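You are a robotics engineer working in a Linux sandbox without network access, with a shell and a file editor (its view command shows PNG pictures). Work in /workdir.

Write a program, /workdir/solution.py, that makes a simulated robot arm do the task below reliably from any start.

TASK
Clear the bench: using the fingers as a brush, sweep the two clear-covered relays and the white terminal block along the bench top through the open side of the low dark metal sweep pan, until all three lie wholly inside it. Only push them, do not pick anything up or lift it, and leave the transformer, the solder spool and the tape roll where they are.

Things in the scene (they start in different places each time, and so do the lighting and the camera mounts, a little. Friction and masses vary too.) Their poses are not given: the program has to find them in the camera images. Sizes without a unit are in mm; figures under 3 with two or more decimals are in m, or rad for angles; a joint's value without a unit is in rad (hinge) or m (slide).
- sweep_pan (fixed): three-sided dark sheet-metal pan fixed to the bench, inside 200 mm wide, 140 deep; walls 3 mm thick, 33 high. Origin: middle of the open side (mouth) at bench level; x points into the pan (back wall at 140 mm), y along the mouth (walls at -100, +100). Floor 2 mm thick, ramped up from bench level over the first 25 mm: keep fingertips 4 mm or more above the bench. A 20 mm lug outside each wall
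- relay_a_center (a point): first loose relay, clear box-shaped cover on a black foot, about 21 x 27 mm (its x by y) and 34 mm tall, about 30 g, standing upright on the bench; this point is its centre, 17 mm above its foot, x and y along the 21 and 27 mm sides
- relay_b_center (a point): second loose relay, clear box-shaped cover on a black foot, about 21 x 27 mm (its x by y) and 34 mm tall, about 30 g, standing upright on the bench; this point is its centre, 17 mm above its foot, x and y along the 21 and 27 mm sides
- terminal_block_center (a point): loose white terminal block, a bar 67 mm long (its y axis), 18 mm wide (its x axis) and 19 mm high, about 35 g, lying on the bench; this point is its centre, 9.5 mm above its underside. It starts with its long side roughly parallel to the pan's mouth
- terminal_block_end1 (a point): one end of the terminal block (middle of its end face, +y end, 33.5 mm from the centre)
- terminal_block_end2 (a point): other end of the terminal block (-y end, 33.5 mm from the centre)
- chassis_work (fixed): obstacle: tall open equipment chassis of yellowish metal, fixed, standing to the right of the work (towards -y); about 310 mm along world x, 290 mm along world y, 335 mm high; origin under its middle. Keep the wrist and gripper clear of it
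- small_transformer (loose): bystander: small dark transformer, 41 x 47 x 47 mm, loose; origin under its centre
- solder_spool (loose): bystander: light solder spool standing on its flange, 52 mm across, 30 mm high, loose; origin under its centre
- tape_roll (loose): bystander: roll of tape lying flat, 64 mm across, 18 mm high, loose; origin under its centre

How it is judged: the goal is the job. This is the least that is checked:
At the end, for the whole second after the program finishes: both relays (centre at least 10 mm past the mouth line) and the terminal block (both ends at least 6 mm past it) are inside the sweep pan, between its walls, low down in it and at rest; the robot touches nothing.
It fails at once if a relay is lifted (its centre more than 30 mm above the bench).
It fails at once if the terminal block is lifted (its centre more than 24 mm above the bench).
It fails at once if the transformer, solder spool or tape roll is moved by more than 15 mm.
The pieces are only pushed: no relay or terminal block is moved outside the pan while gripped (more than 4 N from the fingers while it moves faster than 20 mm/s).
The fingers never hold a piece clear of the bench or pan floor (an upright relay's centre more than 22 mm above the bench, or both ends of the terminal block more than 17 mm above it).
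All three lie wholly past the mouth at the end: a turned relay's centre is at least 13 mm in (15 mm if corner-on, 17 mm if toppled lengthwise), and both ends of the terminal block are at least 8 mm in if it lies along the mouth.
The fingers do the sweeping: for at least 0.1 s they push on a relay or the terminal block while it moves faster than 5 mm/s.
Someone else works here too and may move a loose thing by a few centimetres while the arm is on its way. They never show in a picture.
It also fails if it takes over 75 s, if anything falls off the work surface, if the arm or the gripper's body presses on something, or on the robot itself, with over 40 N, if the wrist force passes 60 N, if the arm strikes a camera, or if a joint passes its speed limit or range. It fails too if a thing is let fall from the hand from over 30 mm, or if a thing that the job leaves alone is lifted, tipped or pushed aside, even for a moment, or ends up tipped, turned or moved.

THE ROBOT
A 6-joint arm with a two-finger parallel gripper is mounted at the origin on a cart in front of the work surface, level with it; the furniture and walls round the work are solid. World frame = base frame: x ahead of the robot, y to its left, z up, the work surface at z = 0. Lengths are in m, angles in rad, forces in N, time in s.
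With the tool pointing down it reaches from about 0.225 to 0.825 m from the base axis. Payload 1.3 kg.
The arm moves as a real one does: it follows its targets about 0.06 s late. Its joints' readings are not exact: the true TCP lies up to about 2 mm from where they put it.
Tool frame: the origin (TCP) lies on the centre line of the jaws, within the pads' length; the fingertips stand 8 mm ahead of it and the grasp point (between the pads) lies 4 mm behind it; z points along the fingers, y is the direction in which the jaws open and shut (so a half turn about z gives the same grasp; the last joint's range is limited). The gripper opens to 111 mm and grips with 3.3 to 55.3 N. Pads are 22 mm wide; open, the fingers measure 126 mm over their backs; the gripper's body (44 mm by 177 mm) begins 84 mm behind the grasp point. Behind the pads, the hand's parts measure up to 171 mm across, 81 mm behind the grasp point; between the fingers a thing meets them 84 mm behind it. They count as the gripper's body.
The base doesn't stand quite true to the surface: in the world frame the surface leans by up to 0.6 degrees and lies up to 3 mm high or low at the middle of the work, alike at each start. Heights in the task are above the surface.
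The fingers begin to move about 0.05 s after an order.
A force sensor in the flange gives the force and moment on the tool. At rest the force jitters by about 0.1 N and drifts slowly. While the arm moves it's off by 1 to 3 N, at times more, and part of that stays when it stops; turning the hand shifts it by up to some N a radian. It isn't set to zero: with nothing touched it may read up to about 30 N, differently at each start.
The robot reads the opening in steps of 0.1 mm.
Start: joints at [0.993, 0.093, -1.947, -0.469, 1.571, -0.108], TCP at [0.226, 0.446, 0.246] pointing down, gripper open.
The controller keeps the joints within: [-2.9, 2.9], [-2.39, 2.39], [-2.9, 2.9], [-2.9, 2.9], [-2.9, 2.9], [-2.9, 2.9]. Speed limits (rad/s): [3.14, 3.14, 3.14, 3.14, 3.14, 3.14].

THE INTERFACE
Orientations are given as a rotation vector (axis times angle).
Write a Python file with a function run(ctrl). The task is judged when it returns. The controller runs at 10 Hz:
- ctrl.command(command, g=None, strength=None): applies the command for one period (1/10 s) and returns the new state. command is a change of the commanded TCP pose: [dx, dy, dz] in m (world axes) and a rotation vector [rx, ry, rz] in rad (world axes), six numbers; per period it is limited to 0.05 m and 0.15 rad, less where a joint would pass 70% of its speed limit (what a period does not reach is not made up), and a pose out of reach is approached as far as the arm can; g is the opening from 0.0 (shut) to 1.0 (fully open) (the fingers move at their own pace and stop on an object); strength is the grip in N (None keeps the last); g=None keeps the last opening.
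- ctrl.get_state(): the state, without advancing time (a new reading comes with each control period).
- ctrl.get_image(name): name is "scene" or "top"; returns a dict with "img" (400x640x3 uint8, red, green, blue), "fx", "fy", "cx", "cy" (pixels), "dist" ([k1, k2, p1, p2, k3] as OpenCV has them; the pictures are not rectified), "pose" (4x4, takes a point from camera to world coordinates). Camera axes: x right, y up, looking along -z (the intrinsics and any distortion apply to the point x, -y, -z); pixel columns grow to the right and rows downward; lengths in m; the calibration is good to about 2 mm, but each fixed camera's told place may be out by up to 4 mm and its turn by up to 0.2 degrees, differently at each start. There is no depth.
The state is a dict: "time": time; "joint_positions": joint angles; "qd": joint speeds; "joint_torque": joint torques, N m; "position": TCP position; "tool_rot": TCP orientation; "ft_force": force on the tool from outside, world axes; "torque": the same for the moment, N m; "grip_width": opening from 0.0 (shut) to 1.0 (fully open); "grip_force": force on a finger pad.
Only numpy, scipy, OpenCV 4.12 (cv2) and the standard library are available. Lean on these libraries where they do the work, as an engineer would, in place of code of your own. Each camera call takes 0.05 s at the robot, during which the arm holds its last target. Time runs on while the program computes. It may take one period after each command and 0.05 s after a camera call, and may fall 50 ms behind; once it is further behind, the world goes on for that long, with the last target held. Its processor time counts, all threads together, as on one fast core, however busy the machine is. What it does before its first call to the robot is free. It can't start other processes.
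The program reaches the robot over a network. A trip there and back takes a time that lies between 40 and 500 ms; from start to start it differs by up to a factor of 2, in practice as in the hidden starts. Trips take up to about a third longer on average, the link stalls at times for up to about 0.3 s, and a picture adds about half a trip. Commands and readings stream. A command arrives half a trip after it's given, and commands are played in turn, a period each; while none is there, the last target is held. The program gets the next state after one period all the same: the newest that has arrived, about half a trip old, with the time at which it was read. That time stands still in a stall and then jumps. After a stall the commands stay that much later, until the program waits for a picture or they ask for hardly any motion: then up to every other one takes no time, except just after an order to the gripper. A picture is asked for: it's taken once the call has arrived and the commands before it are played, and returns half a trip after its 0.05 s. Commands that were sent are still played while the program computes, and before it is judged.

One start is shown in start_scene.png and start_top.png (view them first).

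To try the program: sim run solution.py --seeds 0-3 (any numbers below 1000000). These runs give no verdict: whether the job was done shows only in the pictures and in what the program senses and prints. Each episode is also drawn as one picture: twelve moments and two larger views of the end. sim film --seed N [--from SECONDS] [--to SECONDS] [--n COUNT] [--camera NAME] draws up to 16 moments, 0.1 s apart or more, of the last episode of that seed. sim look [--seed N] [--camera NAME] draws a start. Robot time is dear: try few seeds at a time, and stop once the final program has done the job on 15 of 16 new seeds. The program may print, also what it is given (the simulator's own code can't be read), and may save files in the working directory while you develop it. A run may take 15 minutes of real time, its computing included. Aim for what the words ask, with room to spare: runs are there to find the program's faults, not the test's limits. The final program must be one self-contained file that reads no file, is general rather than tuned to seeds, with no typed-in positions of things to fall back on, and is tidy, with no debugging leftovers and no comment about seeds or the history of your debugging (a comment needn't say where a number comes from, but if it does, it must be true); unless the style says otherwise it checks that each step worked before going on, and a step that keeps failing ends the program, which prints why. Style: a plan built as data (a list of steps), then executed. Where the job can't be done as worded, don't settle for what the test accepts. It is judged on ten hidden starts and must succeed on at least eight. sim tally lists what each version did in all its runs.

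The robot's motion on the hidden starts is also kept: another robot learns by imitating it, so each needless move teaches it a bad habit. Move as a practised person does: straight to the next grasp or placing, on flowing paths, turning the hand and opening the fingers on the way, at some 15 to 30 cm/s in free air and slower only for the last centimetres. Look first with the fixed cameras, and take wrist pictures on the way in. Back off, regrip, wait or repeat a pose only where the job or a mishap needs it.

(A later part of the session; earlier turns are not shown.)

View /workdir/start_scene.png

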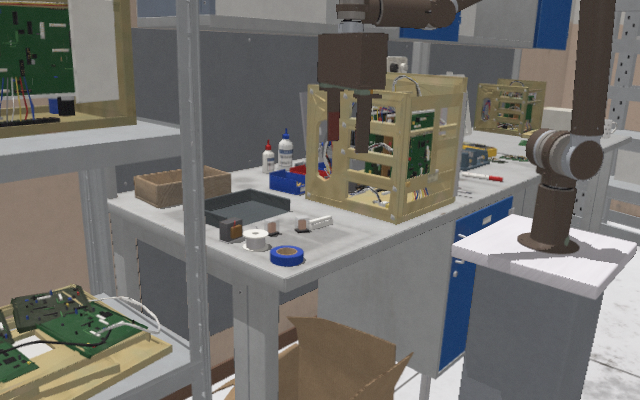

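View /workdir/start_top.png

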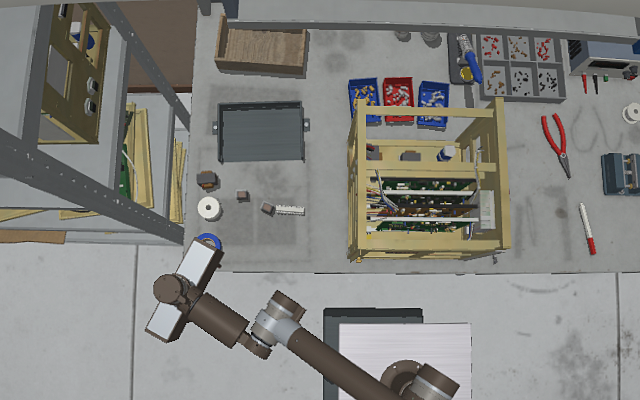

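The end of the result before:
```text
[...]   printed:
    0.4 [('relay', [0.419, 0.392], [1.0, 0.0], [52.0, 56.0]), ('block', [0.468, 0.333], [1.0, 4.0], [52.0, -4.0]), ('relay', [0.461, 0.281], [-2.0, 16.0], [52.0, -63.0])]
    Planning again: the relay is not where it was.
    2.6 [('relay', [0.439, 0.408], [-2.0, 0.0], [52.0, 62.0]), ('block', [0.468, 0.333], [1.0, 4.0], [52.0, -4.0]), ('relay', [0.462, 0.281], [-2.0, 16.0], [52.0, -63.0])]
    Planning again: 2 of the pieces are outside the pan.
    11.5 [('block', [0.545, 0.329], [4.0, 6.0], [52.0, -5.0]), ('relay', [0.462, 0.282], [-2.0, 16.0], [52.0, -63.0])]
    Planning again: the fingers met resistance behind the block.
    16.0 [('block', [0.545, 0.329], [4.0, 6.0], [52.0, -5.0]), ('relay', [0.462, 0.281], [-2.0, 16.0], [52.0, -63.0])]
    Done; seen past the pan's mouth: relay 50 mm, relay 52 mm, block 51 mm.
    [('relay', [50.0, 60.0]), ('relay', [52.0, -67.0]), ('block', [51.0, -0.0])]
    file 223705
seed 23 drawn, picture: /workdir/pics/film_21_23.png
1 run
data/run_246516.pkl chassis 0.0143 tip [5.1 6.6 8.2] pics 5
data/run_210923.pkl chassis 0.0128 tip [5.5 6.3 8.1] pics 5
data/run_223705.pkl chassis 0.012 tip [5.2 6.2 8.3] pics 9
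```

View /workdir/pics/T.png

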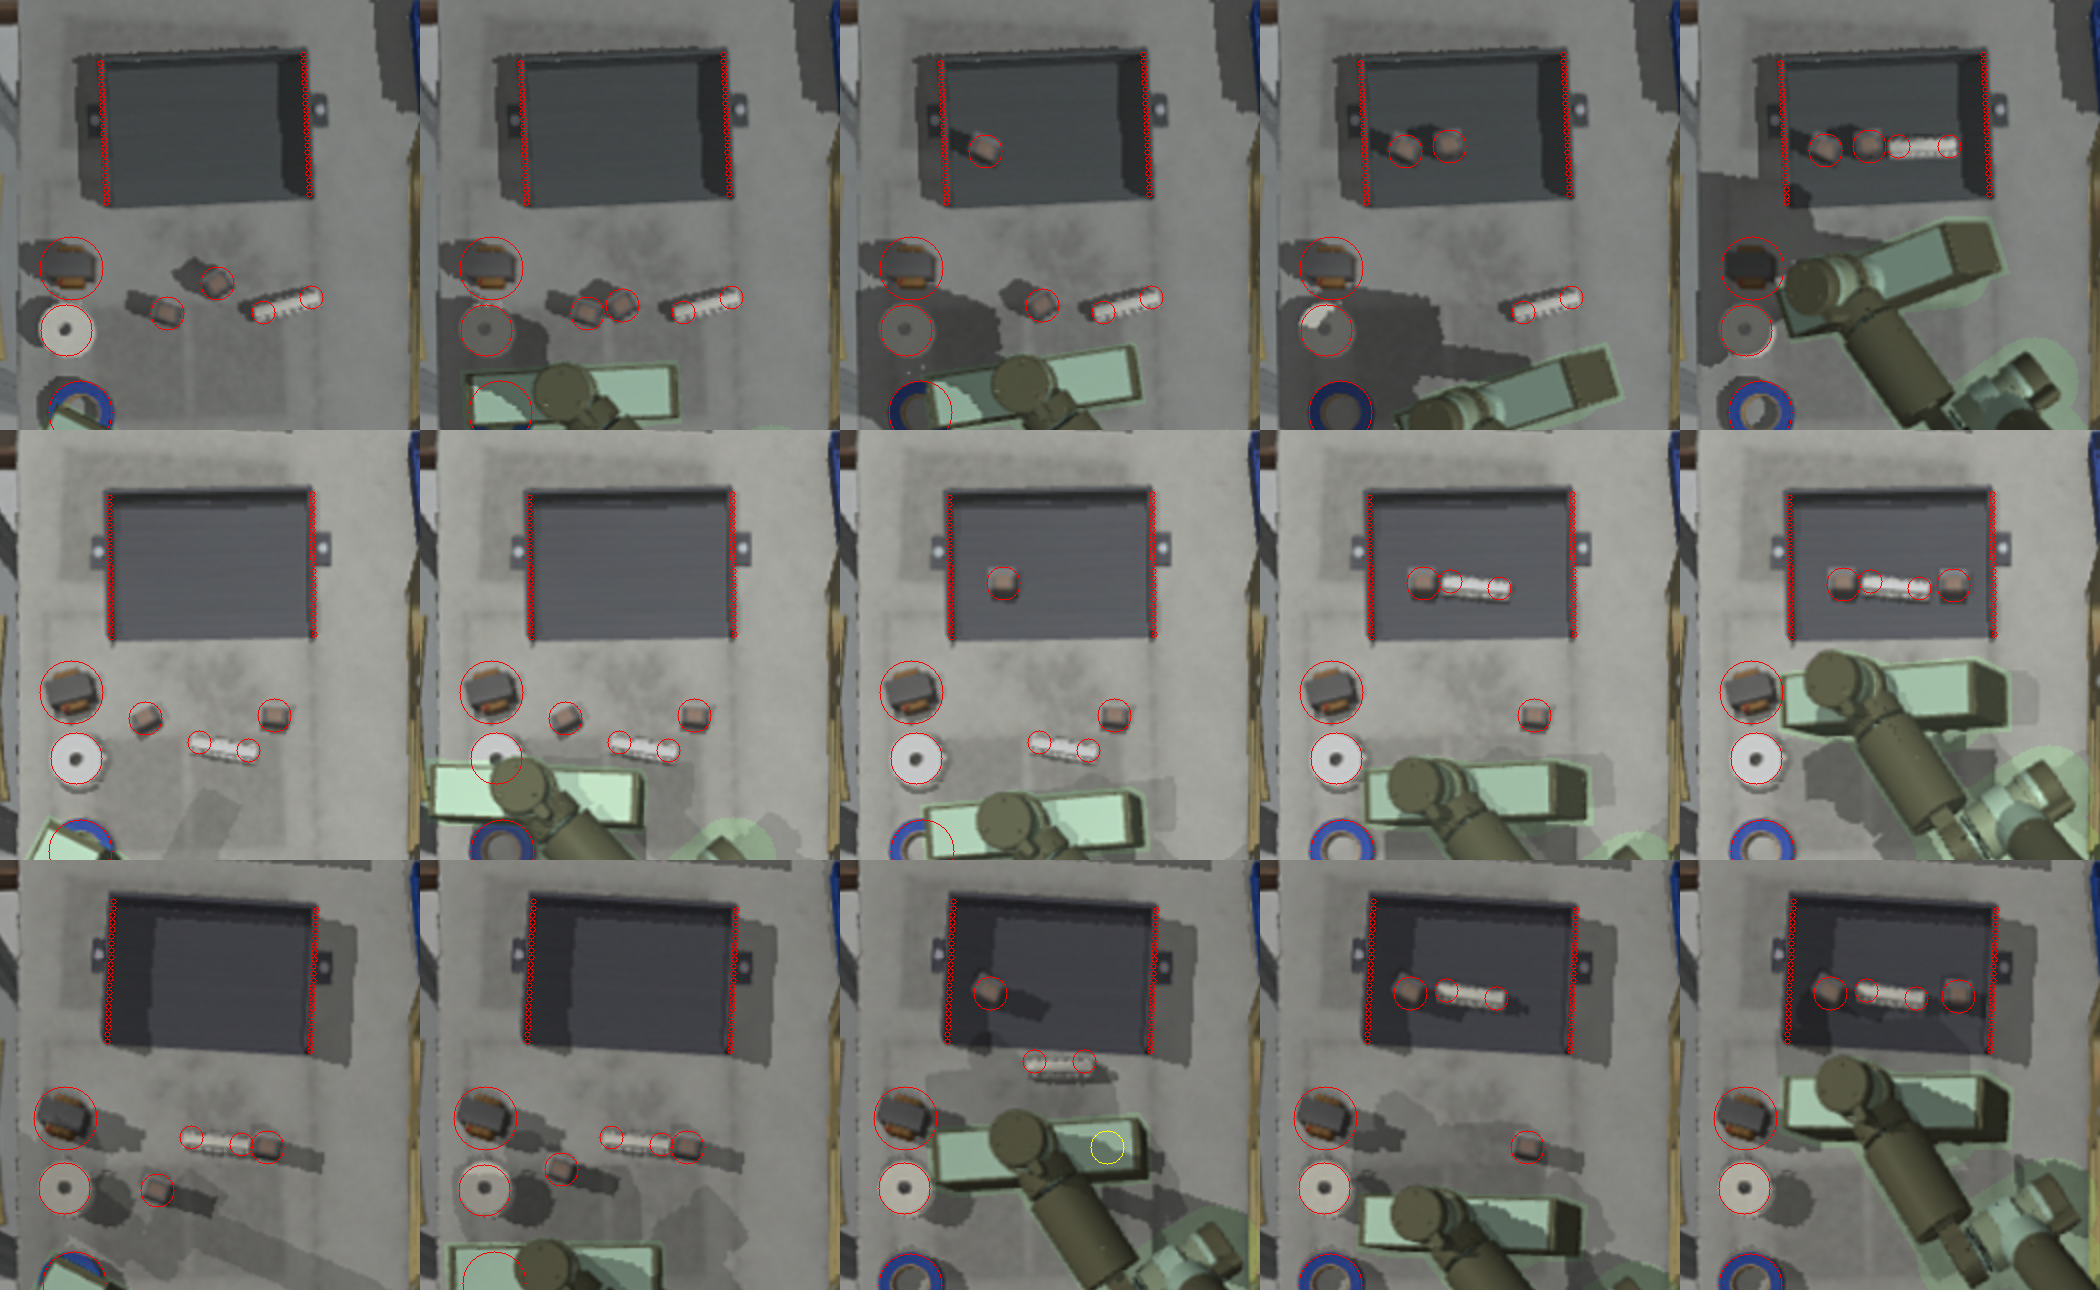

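```bash
cd /workdir; cat solution.py; awk 'length>120' solution.py | wc -l; python3 -m pyflakes solution.py
```

```text
"""Sweep two relays and a terminal block into the pan, one straight stroke each.

The top camera finds everything.  The strokes are planned as a list of steps, which
run() then executes.  Before each stroke the hand hovers behind its piece and a new
picture checks both the last stroke and the next; if the bench is not as expected,
the rest of the plan is built anew.  The fingers stand a little apart, so that they
push at two points and the piece cannot veer off.  Lengths in m, angles in rad.
"""
from dataclasses import dataclass, replace
from itertools import combinations, permutations, product

import cv2
import numpy as np
from scipy.interpolate import BPoly
from scipy.ndimage import map_coordinates
from scipy.spatial.distance import cdist
from scipy.spatial.transform import Rotation, Slerp

cv2.setNumThreads(1)

# Robot
PERIOD = 0.1
HOME_POSITION, HOME_HEADING = (0.226, 0.446, 0.246), 1.101
SHOULDER_HEIGHT, UPPER_ARM, FOREARM = 0.206, 0.4106, 0.3373
WRIST_OFFSET, WRIST_LINK, HAND_LENGTH = 0.0537, 0.1582, 0.2158
FULL_GAP, TIP_AHEAD, FINGER_WIDTH, FINGER_THICKNESS = 0.111, 0.008, 0.022, 0.0075
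PLATE_HALF, PLATE_BEHIND = (0.0205, 0.0836), 0.173    # pale plate on top of the hand
BODY_CORNERS = np.array(list(product((-0.022, 0.022), (-0.0885, 0.0885), (-0.088, -PLATE_BEHIND))))

# Things
PAN_HALF_WIDTH, PAN_DEPTH, PAN_WALL, PAN_HEIGHT = 0.100, 0.140, 0.003, 0.033
RAMP_LENGTH, RAMP_RISE = 0.025, 0.0025                # the floor's 2 mm and a little to spare
CHASSIS_HEIGHT = 0.335
KINDS = ["block", "relay", "relay"]
BLOCK_HALF_LENGTH = 0.0335
REAR_FACE = {"relay": 0.011, "block": 0.009}          # from the piece's centre
BYSTANDER_RADIUS = {"transformer": 0.032, "spool": 0.026, "tape": 0.032}

# Strokes; heights are those of the lowest fingertip corner above the bench
SWEEP_HEIGHT, HOVER_HEIGHT, VIEW_HEIGHT = 0.0054, 0.043, 0.06
HOVER_BEHIND, LAND_BEHIND, VIEW_BEHIND = 0.09, 0.048, 0.125
GOAL_DEPTHS, INSIDE_DEPTH = (0.052, 0.088), 0.025
BACK_TILT = np.radians(3)                             # tips lead, so pieces are pushed low down
LEANS = {"relay": np.radians(np.arange(0, 34, 1.5)),  # sideways, away from the chassis
         "block": np.radians(np.arange(0, 29, 1.5))}
HEADINGS = np.radians(np.arange(-42, 43, 3))          # from the pan's axis
CHASSIS_MARGIN = 0.014
FREE_SPEED, SWEEP_SPEED, TURN_SPEED = 0.28, 0.12, 1.2
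ACCELERATION, SHORTEST_RAMP = 0.6, 0.55
JAM_FORCE = 12.0
MAX_REPLANS, TIME_LIMIT = 6, 62.0

# Map of the searched part of the bench: rows run along x, columns along y
MAP_ORIGIN, MAP_SHAPE, CELL = np.array([0.27, 0.09]), (260, 240), 0.002
UP = np.array([0.0, 0.0, 1.0])


class Failure(Exception):
    """The job cannot go on."""


def bench_height(xy):
    """Height of the bench in the base frame, measured by touching it with the fingertips."""
    return -0.0008 + 0.006 * (np.asarray(xy)[..., 0] - 0.536)


def direction(angle):
    return np.stack([np.cos(angle), np.sin(angle)], axis=-1)


def turned(xy, angle):
    return np.asarray(xy) @ np.array([direction(angle), direction(angle + np.pi / 2)])


def axis_difference(a, b):
    """Angle between two lines, which have no front or back."""
    return abs((a - b + np.pi / 2) % np.pi - np.pi / 2)


def discs(centres, radius):
    """A footprint: rows of x, y and radius."""
    centres = np.reshape(centres, (-1, 2))
    return np.c_[centres, np.full(len(centres), radius)]


def clearance(a, b):
    return (cdist(a[:, :2], b[:, :2]) - a[:, 2:] - b[:, 2]).min(initial=np.inf)


@dataclass(frozen=True, eq=False)
class Piece:
    kind: str
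    xy: np.ndarray
    yaw: float = 0.0                                  # of the normal to the block's long side

    def along(self, offsets):
        return self.xy + np.outer(offsets, direction(self.yaw + np.pi / 2))

    def footprint(self):
        if self.kind == "relay":
            return discs(self.xy, 0.017)
        return discs(self.along(np.linspace(-0.025, 0.025, 5)), 0.012)

    def matches(self, other):
        return (self.kind == other.kind and np.linalg.norm(self.xy - other.xy) < 0.004
                and axis_difference(self.yaw, other.yaw) < 0.2)


@dataclass(frozen=True, eq=False)
class Pan:
    xy: np.ndarray
    yaw: float

    def local(self, xy):
        return turned(xy - self.xy, -self.yaw)

    def walls(self):
        sides = product(np.linspace(0, PAN_DEPTH, 21), (-1.015 * PAN_HALF_WIDTH, 1.015 * PAN_HALF_WIDTH))
        return discs(self.xy + turned(list(sides), self.yaw), PAN_WALL)

    def holds(self, piece):
        reach = BLOCK_HALF_LENGTH if piece.kind == "block" else 0.0
        x, y = self.local(piece.along([-reach, reach])).T
        return bool(np.all((x > INSIDE_DEPTH) & (x < PAN_DEPTH) & (abs(y) < PAN_HALF_WIDTH + PAN_WALL)))


# ---------------------------------------------------------------- arm geometry

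def arm_points(tcp, tool_z):
    """Elbow, end of the forearm, both ends of the wrist link, and the elbow's axis."""
    wrist = tcp - HAND_LENGTH * tool_z
    swing = (np.arctan2(wrist[..., 1], wrist[..., 0])
             - np.arcsin(WRIST_OFFSET / np.linalg.norm(wrist[..., :2], axis=-1)))
    axis = np.stack([-np.sin(swing), np.cos(swing), 0 * swing], axis=-1)
    link = np.cross(tool_z, axis)
    link_start = wrist - WRIST_LINK * link / np.linalg.norm(link, axis=-1, keepdims=True)
    forearm_end = link_start - WRIST_OFFSET * axis
    chord = forearm_end - SHOULDER_HEIGHT * UP
    span = np.linalg.norm(chord, axis=-1, keepdims=True)
    along = (span ** 2 + UPPER_ARM ** 2 - FOREARM ** 2) / (2 * span)
    across = np.sqrt(np.maximum(UPPER_ARM ** 2 - along ** 2, 0))
    elbow = SHOULDER_HEIGHT * UP + (along * chord + across * np.cross(chord, axis)) / span
    return elbow, forearm_end, link_start, wrist, axis


def chassis_clearance(corner, tcp, tool_z):
    """Distance from the forearm and the wrist's motor housing to the chassis."""
    elbow, forearm_end, _, _, axis = arm_points(tcp, tool_z)
    balls = [(forearm_end - 0.025 * axis, 0.034)]
    balls += [(forearm_end + share * (elbow - forearm_end), 0.023) for share in (0.15, 0.3, 0.45, 0.6)]
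    near_top_corner = np.r_[corner, CHASSIS_HEIGHT]
    return np.min([np.linalg.norm(np.maximum((centre - near_top_corner) * (-1, 1, 1), 0), axis=-1) - radius
                   for centre, radius in balls], axis=0)


def hand_rotation(heading, lean):
    """Fingers down and facing the heading; a lean carries the wrist to the left."""
    angles = np.stack(np.broadcast_arrays(heading, -BACK_TILT, np.pi - lean), axis=-1)
    return Rotation.from_euler("ZYX", angles)


# ---------------------------------------------------------------- perception

class View:
    """One picture from the top camera, with the camera's place corrected by `shift`."""

    def __init__(self, ctrl, shift=(0.0, 0.0)):
        picture = ctrl.get_image("top")
        state = ctrl.get_state()
        self.image = np.log(picture["img"].astype(np.float32) + 8)
        self.intrinsics = np.array([[picture["fx"], 0, picture["cx"]], [0, picture["fy"], picture["cy"]], [0, 0, 1]])
        self.distortion = np.asarray(picture["dist"], float)
        pose = np.asarray(picture["pose"])
        self.to_camera = (pose[:3, :3] * (1, -1, -1)).T
        self.eye = pose[:3, 3] + np.r_[shift, 0]
        self.tcp = np.asarray(state["position"])
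        self.tool = Rotation.from_rotvec(state["tool_rot"])

    def map(self, height):
        """Log colours of the level plane at this height, on the map's grid."""
        grid_to_ray = self.to_camera @ np.c_[(0, CELL, 0), (CELL, 0, 0), np.r_[MAP_ORIGIN, height] - self.eye]
        lookup = cv2.initUndistortRectifyMap(self.intrinsics, self.distortion, np.linalg.inv(grid_to_ray),
                                             np.eye(3), MAP_SHAPE[::-1], cv2.CV_32FC1)
        return cv2.remap(self.image, *lookup, cv2.INTER_LINEAR, borderMode=cv2.BORDER_REPLICATE)

    def arm_mask(self, height):
        """The cells of map(height) that the arm hides."""
        def magnification(points):
            return (self.eye[2] - height) / (self.eye[2] - points[..., 2:])

        def pixels(points):
            xy = self.eye[:2] + (points - self.eye)[..., :2] * magnification(points)
            return np.rint(to_cell(xy)[..., ::-1]).astype(np.int32)

        tool_z = self.tool.apply(UP)
        elbow, forearm_end, link_start, wrist, axis = arm_points(self.tcp, tool_z)
        mask = np.zeros(MAP_SHAPE, np.uint8)
        cv2.fillConvexPoly(mask, cv2.convexHull(pixels(self.tcp + self.tool.apply(BODY_CORNERS * (1.15, 1.03, 1)))), 1)
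        for a, b, radius in [(self.tcp, wrist - 0.03 * tool_z, 0.026), (wrist, link_start, 0.028),
                             (link_start, forearm_end - 0.03 * axis, 0.036), (forearm_end, elbow, 0.027),
                             (elbow, elbow + 0.1 * axis, 0.06)]:
            cv2.line(mask, pixels(a).tolist(), pixels(b).tolist(), 1, int(2 * radius * magnification(b)[0] / CELL))
        return mask > 0

    def hand_offset(self):
        """The shift of the camera that puts the hand's pale plate where the joints say it is."""
        def outline_brightness(grow, shifts):
            hx, hy = np.add(PLATE_HALF, grow)
            sides = [(x, s * y) for x in (-hx, hx) for s in (-1, 1) for y in np.linspace(0.045, 0.075, 8)]
            ends = list(product(np.linspace(-0.015, 0.015, 16), (-hy, hy)))
            points = self.tcp + self.tool.apply(np.c_[sides + ends, np.full(64, -PLATE_BEHIND)])
            rays = (points - self.eye - np.c_[shifts, np.zeros(len(shifts))][:, None]) @ self.to_camera.T
            uv = cv2.projectPoints(rays.reshape(-1, 3), np.zeros(3), np.zeros(3), self.intrinsics, self.distortion)[0]
            return map_coordinates(self.image[..., 2], uv[:, 0, ::-1].T, order=1).reshape(len(shifts), -1).mean(1)

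        shift, contrast = grid_search(lambda s: outline_brightness(-0.0012, s) - outline_brightness(0.0012, s),
                                      (0, 0), (0.010, 0.010), counts=(11, 5, 5))
        return shift if contrast > 0.3 else np.zeros(2)


def to_cell(xy):
    return (xy - MAP_ORIGIN) / CELL


def to_world(cell):
    return MAP_ORIGIN + CELL * np.asarray(cell)


def map_points():
    return to_world(np.moveaxis(np.indices(MAP_SHAPE), 0, -1))


def sample(plane, xy):
    return map_coordinates(plane, np.moveaxis(to_cell(xy), -1, 0), order=1, mode="nearest")


def peak(score):
    cell = np.unravel_index(np.argmax(score), score.shape)
    return to_world(cell), score[cell]


def grid_search(score, centre, reach, counts):
    """Maximise a vectorised score on ever finer grids; returns the argument and the score."""
    for count in counts:
        trials = np.add(centre, np.array(list(product(np.linspace(-1, 1, count), repeat=len(centre)))) * reach)
        scores = score(trials)
        centre, reach = trials[np.argmax(scores)], np.multiply(reach, 2 / (count - 1))
    return centre, scores.max()


def ring_mean(plane, inner, outer):
    """For each cell, the mean over a ring around it."""
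    radius = CELL * np.hypot(*np.mgrid[-20:21, -20:21])
    ring = ((radius >= inner) & (radius <= outer)).astype(np.float32)
    return cv2.filter2D(plane.astype(np.float32), -1, ring / ring.sum(), borderType=cv2.BORDER_CONSTANT)


def bench_colour(view):
    colours = view.map(0)[~view.arm_mask(0)]
    grey = colours[np.ptp(colours, axis=1) < 0.2]
    return np.median(grey[grey[:, 1] > np.median(grey[:, 1])], axis=0)


def find_pan(view, white):
    """Fit the mouth's edge and the walls' top edges to the large dark patch."""
    floor, rim = (cv2.GaussianBlur(view.map(z)[..., 0], (0, 0), 0.8) for z in (0, PAN_HEIGHT))
    darkness = np.clip(white[0] - floor, 0, 0.6)
    middle, _ = peak(cv2.blur(darkness, (int(2 * PAN_HALF_WIDTH / CELL), int(PAN_DEPTH / CELL)),
                              borderType=cv2.BORDER_CONSTANT))
    front, back, side = -PAN_DEPTH / 2, PAN_DEPTH / 2 + PAN_WALL, PAN_HALF_WIDTH + PAN_WALL
    across, along = np.linspace(-0.095, 0.095, 12), np.array([-0.06, -0.045, -0.03, 0.03, 0.045, 0.06])
    edges = [(floor, front + 1j * across, -1), (rim, back + 1j * across, 1),
             (rim, along + 1j * side, 1j), (rim, along - 1j * side, -1j)]

    def contrast(poses):
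        def brightness(plane, points):
            z = poses[:, :1] + 1j * poses[:, 1:2] + np.exp(1j * poses[:, 2:]) * points
            return sample(plane, np.stack([z.real, z.imag], axis=-1))
        return np.mean([np.clip(brightness(plane, points + 0.003 * out) - brightness(plane, points - 0.003 * out),
                                -0.2, 0.7).mean(1) for plane, points, out in edges], axis=0)

    pose, score = grid_search(contrast, np.r_[middle, 0], (0.024, 0.024, 0.4), counts=(15, 5, 5))
    if score < 0.2:
        raise Failure("the pan is not in the picture")
    return Pan(pose[:2] + front * direction(pose[2]), pose[2])


def find_chassis(view, white):
    """The corner of the chassis nearest the arm and the work: least x, greatest y."""
    red, green, blue = np.moveaxis(view.map(0) - white, -1, 0)
    yellow = ((green - blue > 0.13) & (red - green < 0.17) & ~view.arm_mask(0)).astype(np.uint8)
    _, labels, stats, _ = cv2.connectedComponentsWithStats(cv2.morphologyEx(yellow, cv2.MORPH_OPEN, np.ones((2, 2))))
    if len(stats) < 2 or stats[1:, cv2.CC_STAT_AREA].max() < 500:
        raise Failure("the chassis is not in the picture")
    x, y = to_world(np.argwhere(labels == 1 + np.argmax(stats[1:, cv2.CC_STAT_AREA]))).T
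    return np.array([x.min(), np.percentile(y, 99.8)])


def find_bystanders(view, white, region, known):
    """Centres of those bystanders that can be seen."""
    height = 0.025
    red, green, blue = np.moveaxis(view.map(height) - white, -1, 0)
    region = region & ~view.arm_mask(height)
    tape = region & (blue - red > 0.5)
    orange = region & (green - blue > 0.25) & (red - green > 0.17)
    found = {}
    xy, share = peak(ring_mean(tape, 0.021, 0.032))
    if share > (0.3 if "tape" in known else 0.1):
        found["tape"] = xy
        orange &= np.linalg.norm(map_points() - xy, axis=-1) > 0.034
    flange = ring_mean(green, 0.009, 0.023)
    unevenness = np.sqrt(np.maximum(ring_mean(green ** 2, 0.009, 0.023) - flange ** 2, 0))
    hole, rim = flange - ring_mean(green, 0, 0.004), flange - ring_mean(green, 0.028, 0.032)
    xy, score = peak(region * (np.minimum(hole, 0.5) + np.minimum(rim, 0.1) - 2 * unevenness))
    if score > 0.3:
        found["spool"] = xy
    xy, share = peak(ring_mean(orange, 0, 0.028))
    winding = map_points()[orange & (np.linalg.norm(map_points() - xy, axis=-1) < 0.034)]
    if share > 0.04:
        found["transformer"] = np.array(cv2.minEnclosingCircle(winding.astype(np.float32))[0])
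    return found


def find_relays(view, white, region):
    """Up to two relays, by the dull pink of the coil under the cover."""
    height = 0.024
    red, green, blue = np.moveaxis(cv2.GaussianBlur(view.map(height) - white, (0, 0), 0.8), -1, 0)
    hidden = view.arm_mask(height)
< truncated lines 329-391 >
...epth < PAN_DEPTH + 0.005) & (abs(across) < 0.21) & (points[..., 1] > self.chassis[1] + 0.02)
        self.bystanders.update(find_bystanders(view, self.white, region, self.bystanders))
        for x, y, radius in self.bystander_footprints():
            region &= np.linalg.norm(points - (x, y), axis=-1) > radius - 0.002
        arm = cv2.dilate(view.arm_mask(0.02).astype(np.float32), np.ones((11, 11)))
        covered = [old for old in self.pieces if sample(arm, old.footprint()[:, :2]).any()]
        block_covered = any(old.kind == "block" for old in covered)
        seen = (find_relays(view, self.white, region)
                + find_block(view, self.white, region, least_score=0.62 if block_covered else 0.4))
        self.hidden = [old for old in covered
                       if not any(new.kind == old.kind and np.linalg.norm(new.xy - old.xy) < 0.02 for new in seen)
                       and sum(new.kind == old.kind for new in seen) < KINDS.count(old.kind)]
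        self.pieces = seen + self.hidden

    def bystander_footprints(self):
        return np.reshape([(*xy, BYSTANDER_RADIUS[name]) for name, xy in self.bystanders.items()], (-1, 3))

    def forget_hidden(self):
        self.pieces, self.hidden = [piece for piece in self.pieces if piece not in self.hidden], []

    def complete(self):
        return sorted(piece.kind for piece in self.pieces) == KINDS

    def outside(self):
        return [piece for piece in self.pieces if not self.pan.holds(piece)]


# ---------------------------------------------------------------- planning

@dataclass(frozen=True, eq=False)
class Stroke:
    """A straight push of one piece."""
    piece: Piece
    heading: float
    length: float
    lean: float = 0.0
    bystander_room: float = 0.0                       # clearance the plan counts on

    @property
    def rotation(self):
        return hand_rotation(self.heading, self.lean)

    @property
    def gap(self):
        """Too narrow for a relay to slip through; for the block, as wide as keeps the higher finger on it."""
        if self.piece.kind == "relay":
            return 0.016
        return float(min(0.008 / max(np.sin(self.lean), 1e-3) - FINGER_THICKNESS, 0.036))

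    @property
    def hover(self):
        """Where on the track the hand waits: the farther out, the more of the bench ahead it hides."""
        return -HOVER_BEHIND - 0.25 * max(self.piece.xy[0] - 0.45, 0)

    @property
    def finish(self):
        """How far past the piece's start the fingers' middle ends."""
        return self.length - REAR_FACE[self.piece.kind] - FINGER_WIDTH / 2

    def track(self, distances):
        return self.piece.xy + np.multiply.outer(distances, direction(self.heading))

    def tcp(self, distance, height):
        """The TCP that puts the fingertips this far along the track and this high."""
        xy = self.track(distance)
        corner_drop = (self.gap / 2 + FINGER_THICKNESS) * np.sin(self.lean) + FINGER_WIDTH / 2 * np.sin(BACK_TILT)
        return np.r_[xy, bench_height(xy) + height + corner_drop] - self.rotation.apply(TIP_AHEAD * UP)

    def result(self):
        return Piece(self.piece.kind, self.track(self.length), self.heading)

    def swept_area(self):
        """The footprint of the fingers and of the piece over the whole stroke."""
        side = direction(self.heading + np.pi / 2) * (self.gap + FINGER_THICKNESS) / 2
        fingers = self.track(np.arange(-LAND_BEHIND - 0.02, self.finish, 0.01))
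        shape = self.result().footprint()
        shifts = np.outer(np.arange(0, self.length - 0.01, 0.012), np.r_[direction(self.heading), 0])
        return np.vstack([discs([fingers + side, fingers - side], 0.006), (shape - shifts[:, None]).reshape(-1, 3)])


def crowding(gap, wanted):
    """The cost of passing something closer than wanted."""
    return (max(wanted - gap, 0) / 0.01) ** 2


def stroke_options(piece, bench):
    """Each safe stroke that ends in the pan, with its swept area and its cost."""
    x, y = bench.pan.local(piece.xy)
    walls, bystanders = bench.pan.walls(), bench.bystander_footprints()
    least_gap = min(0.002, clearance(piece.footprint(), np.vstack([walls, bystanders])) - 0.002)
    leans, options = LEANS[piece.kind], []
    for turn, depth in product(HEADINGS, GOAL_DEPTHS):
        advance = max(depth - x, 0.03)
        if abs(y + advance * np.tan(turn)) > PAN_HALF_WIDTH - 0.02:
            continue
        stroke = Stroke(piece, bench.pan.yaw + turn, advance / np.cos(turn))
        tool_z = hand_rotation(stroke.heading, leans).apply(UP)[:, None]
        tips = np.c_[stroke.track(np.linspace(stroke.hover, stroke.finish, 12)), np.full(12, 0.01)]
        room = chassis_clearance(bench.chassis, tips - TIP_AHEAD * tool_z, tool_z).min(1)
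        if room.max() < CHASSIS_MARGIN / 2:
            continue
        stroke = replace(stroke, lean=leans[np.argmax(np.minimum(room, CHASSIS_MARGIN))])
        area = stroke.swept_area()
        wall_gap, bystander_gap = clearance(area, walls), clearance(area, bystanders)
        if min(wall_gap, bystander_gap) < least_gap:
            continue
        askew = axis_difference(stroke.heading, piece.yaw) if piece.kind == "block" else 0.0
        cost = (3 * crowding(wall_gap, 0.018) + 5 * crowding(bystander_gap, 0.018)
                + (turn / 0.3) ** 2 + (askew / 0.4) ** 2 + (stroke.lean / 0.3) ** 2 + stroke.length / 0.04)
        options.append((replace(stroke, bystander_room=min(bystander_gap, 0.01)), area, cost))
    if not options:
        raise Failure(f"no safe stroke takes the {piece.kind} at {piece.xy.round(3)} into the pan")
    return options


def choose_strokes(bench, hand):
    """The order and the headings that keep the strokes straightest and clearest of each other."""
    pieces = bench.outside()
    options = [stroke_options(piece, bench) for piece in pieces]
    count = len(pieces)

    def table(values, *axes):
        return np.expand_dims(values, [axis for axis in range(count) if axis not in axes])

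    def brushing(i, piece):
        footprint = piece.footprint()
        return np.array([crowding(clearance(area, footprint), 0.008) for _, area, _ in options[i]])

    settled = [piece for piece in bench.pieces if piece not in pieces]
    own = sum(table(np.array([cost for _, _, cost in options[i]]) + sum(brushing(i, p) for p in settled), i)
              for i in range(count))
    pair = {}
    for first, second in permutations(range(count), 2):
        after = np.array([brushing(second, stroke.result()) for stroke, _, _ in options[first]])
        pair[first, second] = (table(2 * brushing(first, pieces[second]), first)
                               + table(after if first < second else after.T, first, second))

    def best_for(order):
        sideways = abs(np.diff([hand[1]] + [pieces[i].xy[1] for i in order])).sum()
        total = own + sum(pair[both] for both in combinations(order, 2)) + sideways / 0.1
        choice = np.unravel_index(np.argmin(total), total.shape)
        return total.min(), [options[i][choice[i]][0] for i in order]

    return min(map(best_for, permutations(range(count))), key=lambda entry: entry[0])[1]


@dataclass(frozen=True)
class Step:
    action: str
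    stroke: Stroke = None


def build_plan(bench, hand):
    """The steps that finish the job from what is now known."""
    if not bench.complete():
        return [Step("stand back"), Step("check")]
    if not bench.outside():
        return [Step("check")]
    strokes = choose_strokes(bench, hand)
    plan = [Step(action, stroke) for stroke in strokes for action in ("approach", "check", "sweep")]
    first = strokes[0]
    ahead, aside = turned(hand[:2] - first.piece.xy, -first.heading)
    in_place = -0.15 < ahead < -LAND_BEHIND - 0.005 and abs(aside) < 0.04 and hand[2] < 0.1
    if in_place and first.piece not in bench.hidden:
        plan = plan[2:]
    return plan + [Step("withdraw", strokes[-1]), Step("check")]


# ---------------------------------------------------------------- motion

def bezier(*controls):
    return BPoly(np.array(controls)[:, None], [0, 1])(np.linspace(0, 1, 80))


class Arm:
    """Streams smooth paths to the controller and keeps track of the commanded pose."""

    def __init__(self, ctrl):
        self.ctrl = ctrl
        self.position = np.array(HOME_POSITION)
        self.rotation = Rotation.from_euler("ZYX", (HOME_HEADING, 0, np.pi))
        self.resynchronise(tolerance=0.015)

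    def resynchronise(self, tolerance):
        """Adopt the measured pose if the resting arm is not where it was sent."""
        state = self.ctrl.get_state()
        if np.linalg.norm(state["position"] - self.position) > tolerance and np.abs(state["qd"]).max() < 0.02:
            self.position, self.rotation = np.array(state["position"]), Rotation.from_rotvec(state["tool_rot"])

    def follow(self, path, speed, rotation, turn_by, gap=None, guarded=False):
        """Run along the path, done turning after `turn_by` metres; False if a guarded move met resistance."""
        distance = np.r_[0, np.cumsum(np.linalg.norm(np.diff(path, axis=0), axis=1))]
        total, angle = distance[-1], (rotation * self.rotation.inv()).magnitude()
        turn_by = min(turn_by, total)
        ramp = max(np.pi / 2 * speed / ACCELERATION, SHORTEST_RAMP)
        ramp = min(ramp, max(np.sqrt(np.pi / 2 * total / ACCELERATION), SHORTEST_RAMP))
        duration = max(total / speed + ramp, 2 * ramp, 2 * angle / TURN_SPEED * total / turn_by)
        times = np.arange(0.5, np.ceil(duration / PERIOD)) * PERIOD
        pace = np.sin(np.pi / 2 * np.minimum(np.minimum(times, times[::-1]) / ramp, 1)) ** 2
        reached = total * np.cumsum(pace) / pace.sum()
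        points = np.transpose([np.interp(reached, distance, coordinate) for coordinate in path.T])
        turns = Slerp([0, 1], Rotation.concatenate([self.rotation, rotation]))(np.minimum(reached / turn_by, 1))
        unloaded = np.array(self.ctrl.get_state()["ft_force"])
        for point, turn in zip(points, turns):
            state = self.ctrl.command(np.r_[point - self.position, (turn * self.rotation.inv()).as_rotvec()],
                                      g=None if gap is None else gap / FULL_GAP)
            self.position, self.rotation = point, turn
            if guarded and np.linalg.norm(state["ft_force"] - unloaded) > JAM_FORCE:
                self.ctrl.command(np.r_[state["position"] - self.position, 0, 0, 0])
                self.position = np.array(state["position"])
                return False
        return True

    def fly(self, goal, rotation, gap=None):
        """Go to the goal in one arc, which from low down starts back and up, over the pieces.

        A lean away from the chassis is taken up early, before the wrist passes its corner.
        """
        start = self.position
        lift = max(goal[2] + 0.035 - start[2], 0) * (start[2] < goal[2] + 0.02)
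        way = goal - start
        backward = -self.rotation.apply((1, 0, 0)) * (1, 1, 0)
        leave = 0.3 * lift * backward + lift * UP if lift else way / 3
        arrive = way * (1, 1, 0) / 4 - min(0.03, np.linalg.norm(way) / 4) * UP
        leaning_out = rotation.apply(UP)[1] < self.rotation.apply(UP)[1] - 0.05
        turn_by = 0.75 * np.linalg.norm(way) if lift and leaning_out else np.inf
        self.follow(bezier(start, start + leave, goal - arrive, goal), FREE_SPEED, rotation, turn_by, gap)


# ---------------------------------------------------------------- steps
# Each returns None if the plan still holds, or else what went wrong.

def approach(arm, bench, stroke, rest):
    arm.fly(stroke.tcp(stroke.hover, HOVER_HEIGHT), stroke.rotation, stroke.gap)


def check(arm, bench, stroke, rest):
    """Look: swept pieces must be in the pan, the others where their strokes expect them."""
    bench.look()
    arm.resynchronise(tolerance=0.008)
    if stroke is None or any(map(stroke.piece.matches, bench.hidden)):
        bench.forget_hidden()
    if not bench.complete():
        return "a piece cannot be seen"
    waiting = [step.stroke for step in rest if step.action == "sweep"]
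    if len(bench.outside()) != len(waiting):
        return f"{len(bench.outside())} of the pieces are outside the pan"
    for pending in waiting:
        if not any(map(pending.piece.matches, bench.outside())):
            return f"the {pending.piece.kind} is not where it was"
    if stroke and clearance(stroke.swept_area(), bench.bystander_footprints()) < stroke.bystander_room - 0.005:
        return "a bystander has come near the next stroke"


def sweep(arm, bench, stroke, rest):
    """Glide down behind the piece and push it, rising with it on the ramp so as not to pin it."""
    start = arm.position
    landing, run_in = stroke.tcp(-LAND_BEHIND, SWEEP_HEIGHT), stroke.tcp(-LAND_BEHIND - 0.018, SWEEP_HEIGHT)
    glide = bezier(start, (start + run_in) / 2, run_in, landing)
    distances = np.linspace(-LAND_BEHIND, stroke.finish, 30)[1:]
    piece_depths = bench.pan.local(stroke.track(distances + stroke.length - stroke.finish))[:, 0]
    heights = SWEEP_HEIGHT + np.interp(piece_depths, (0, RAMP_LENGTH), (0, RAMP_RISE))
    push = list(map(stroke.tcp, distances, heights))
    turn_by = np.linalg.norm(landing - start)
    if not arm.follow(np.vstack([glide, push]), SWEEP_SPEED, stroke.rotation, turn_by, stroke.gap, guarded=True):
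        stand_back(arm, bench, stroke, rest)
        bench.look()
        return f"the fingers met resistance behind the {stroke.piece.kind}"
    bench.pieces = [stroke.result() if stroke.piece.matches(piece) else piece for piece in bench.pieces]


def withdraw(arm, bench, stroke, rest):
    arm.fly(stroke.tcp(stroke.finish - VIEW_BEHIND, VIEW_HEIGHT), stroke.rotation)


def stand_back(arm, bench, stroke, rest):
    """Clear the camera's view of the whole work by going towards the robot, away from the chassis."""
    goal = np.r_[bench.pan.xy + (-0.27, 0.06), 2 * VIEW_HEIGHT]
    if np.linalg.norm(goal - arm.position) > 0.01:
        arm.fly(goal, hand_rotation(0.0, 0.0))


ACTIONS = {"approach": approach, "check": check, "sweep": sweep, "withdraw": withdraw, "stand back": stand_back}


def clear_the_bench(ctrl):
    arm, bench = Arm(ctrl), Bench(ctrl)
    plan, replans = build_plan(bench, arm.position), 0
    while plan:
        if ctrl.get_state()["time"] > TIME_LIMIT:
            raise Failure("time has run out")
        step = plan.pop(0)
        trouble = ACTIONS[step.action](arm, bench, step.stroke, plan)
        if trouble:
            replans += 1
            if replans > MAX_REPLANS:
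                raise Failure(trouble)
            print(f"Planning again: {trouble}.")
            plan = build_plan(bench, arm.position)
    depths = ", ".join(f"{piece.kind} {1000 * bench.pan.local(piece.xy)[0]:.0f} mm" for piece in bench.pieces)
    print(f"Done; seen past the pan's mouth: {depths}.")


def run(ctrl):
    try:
        clear_the_bench(ctrl)
    except Failure as failure:
        print(f"Stopped: {failure}.")
0
```

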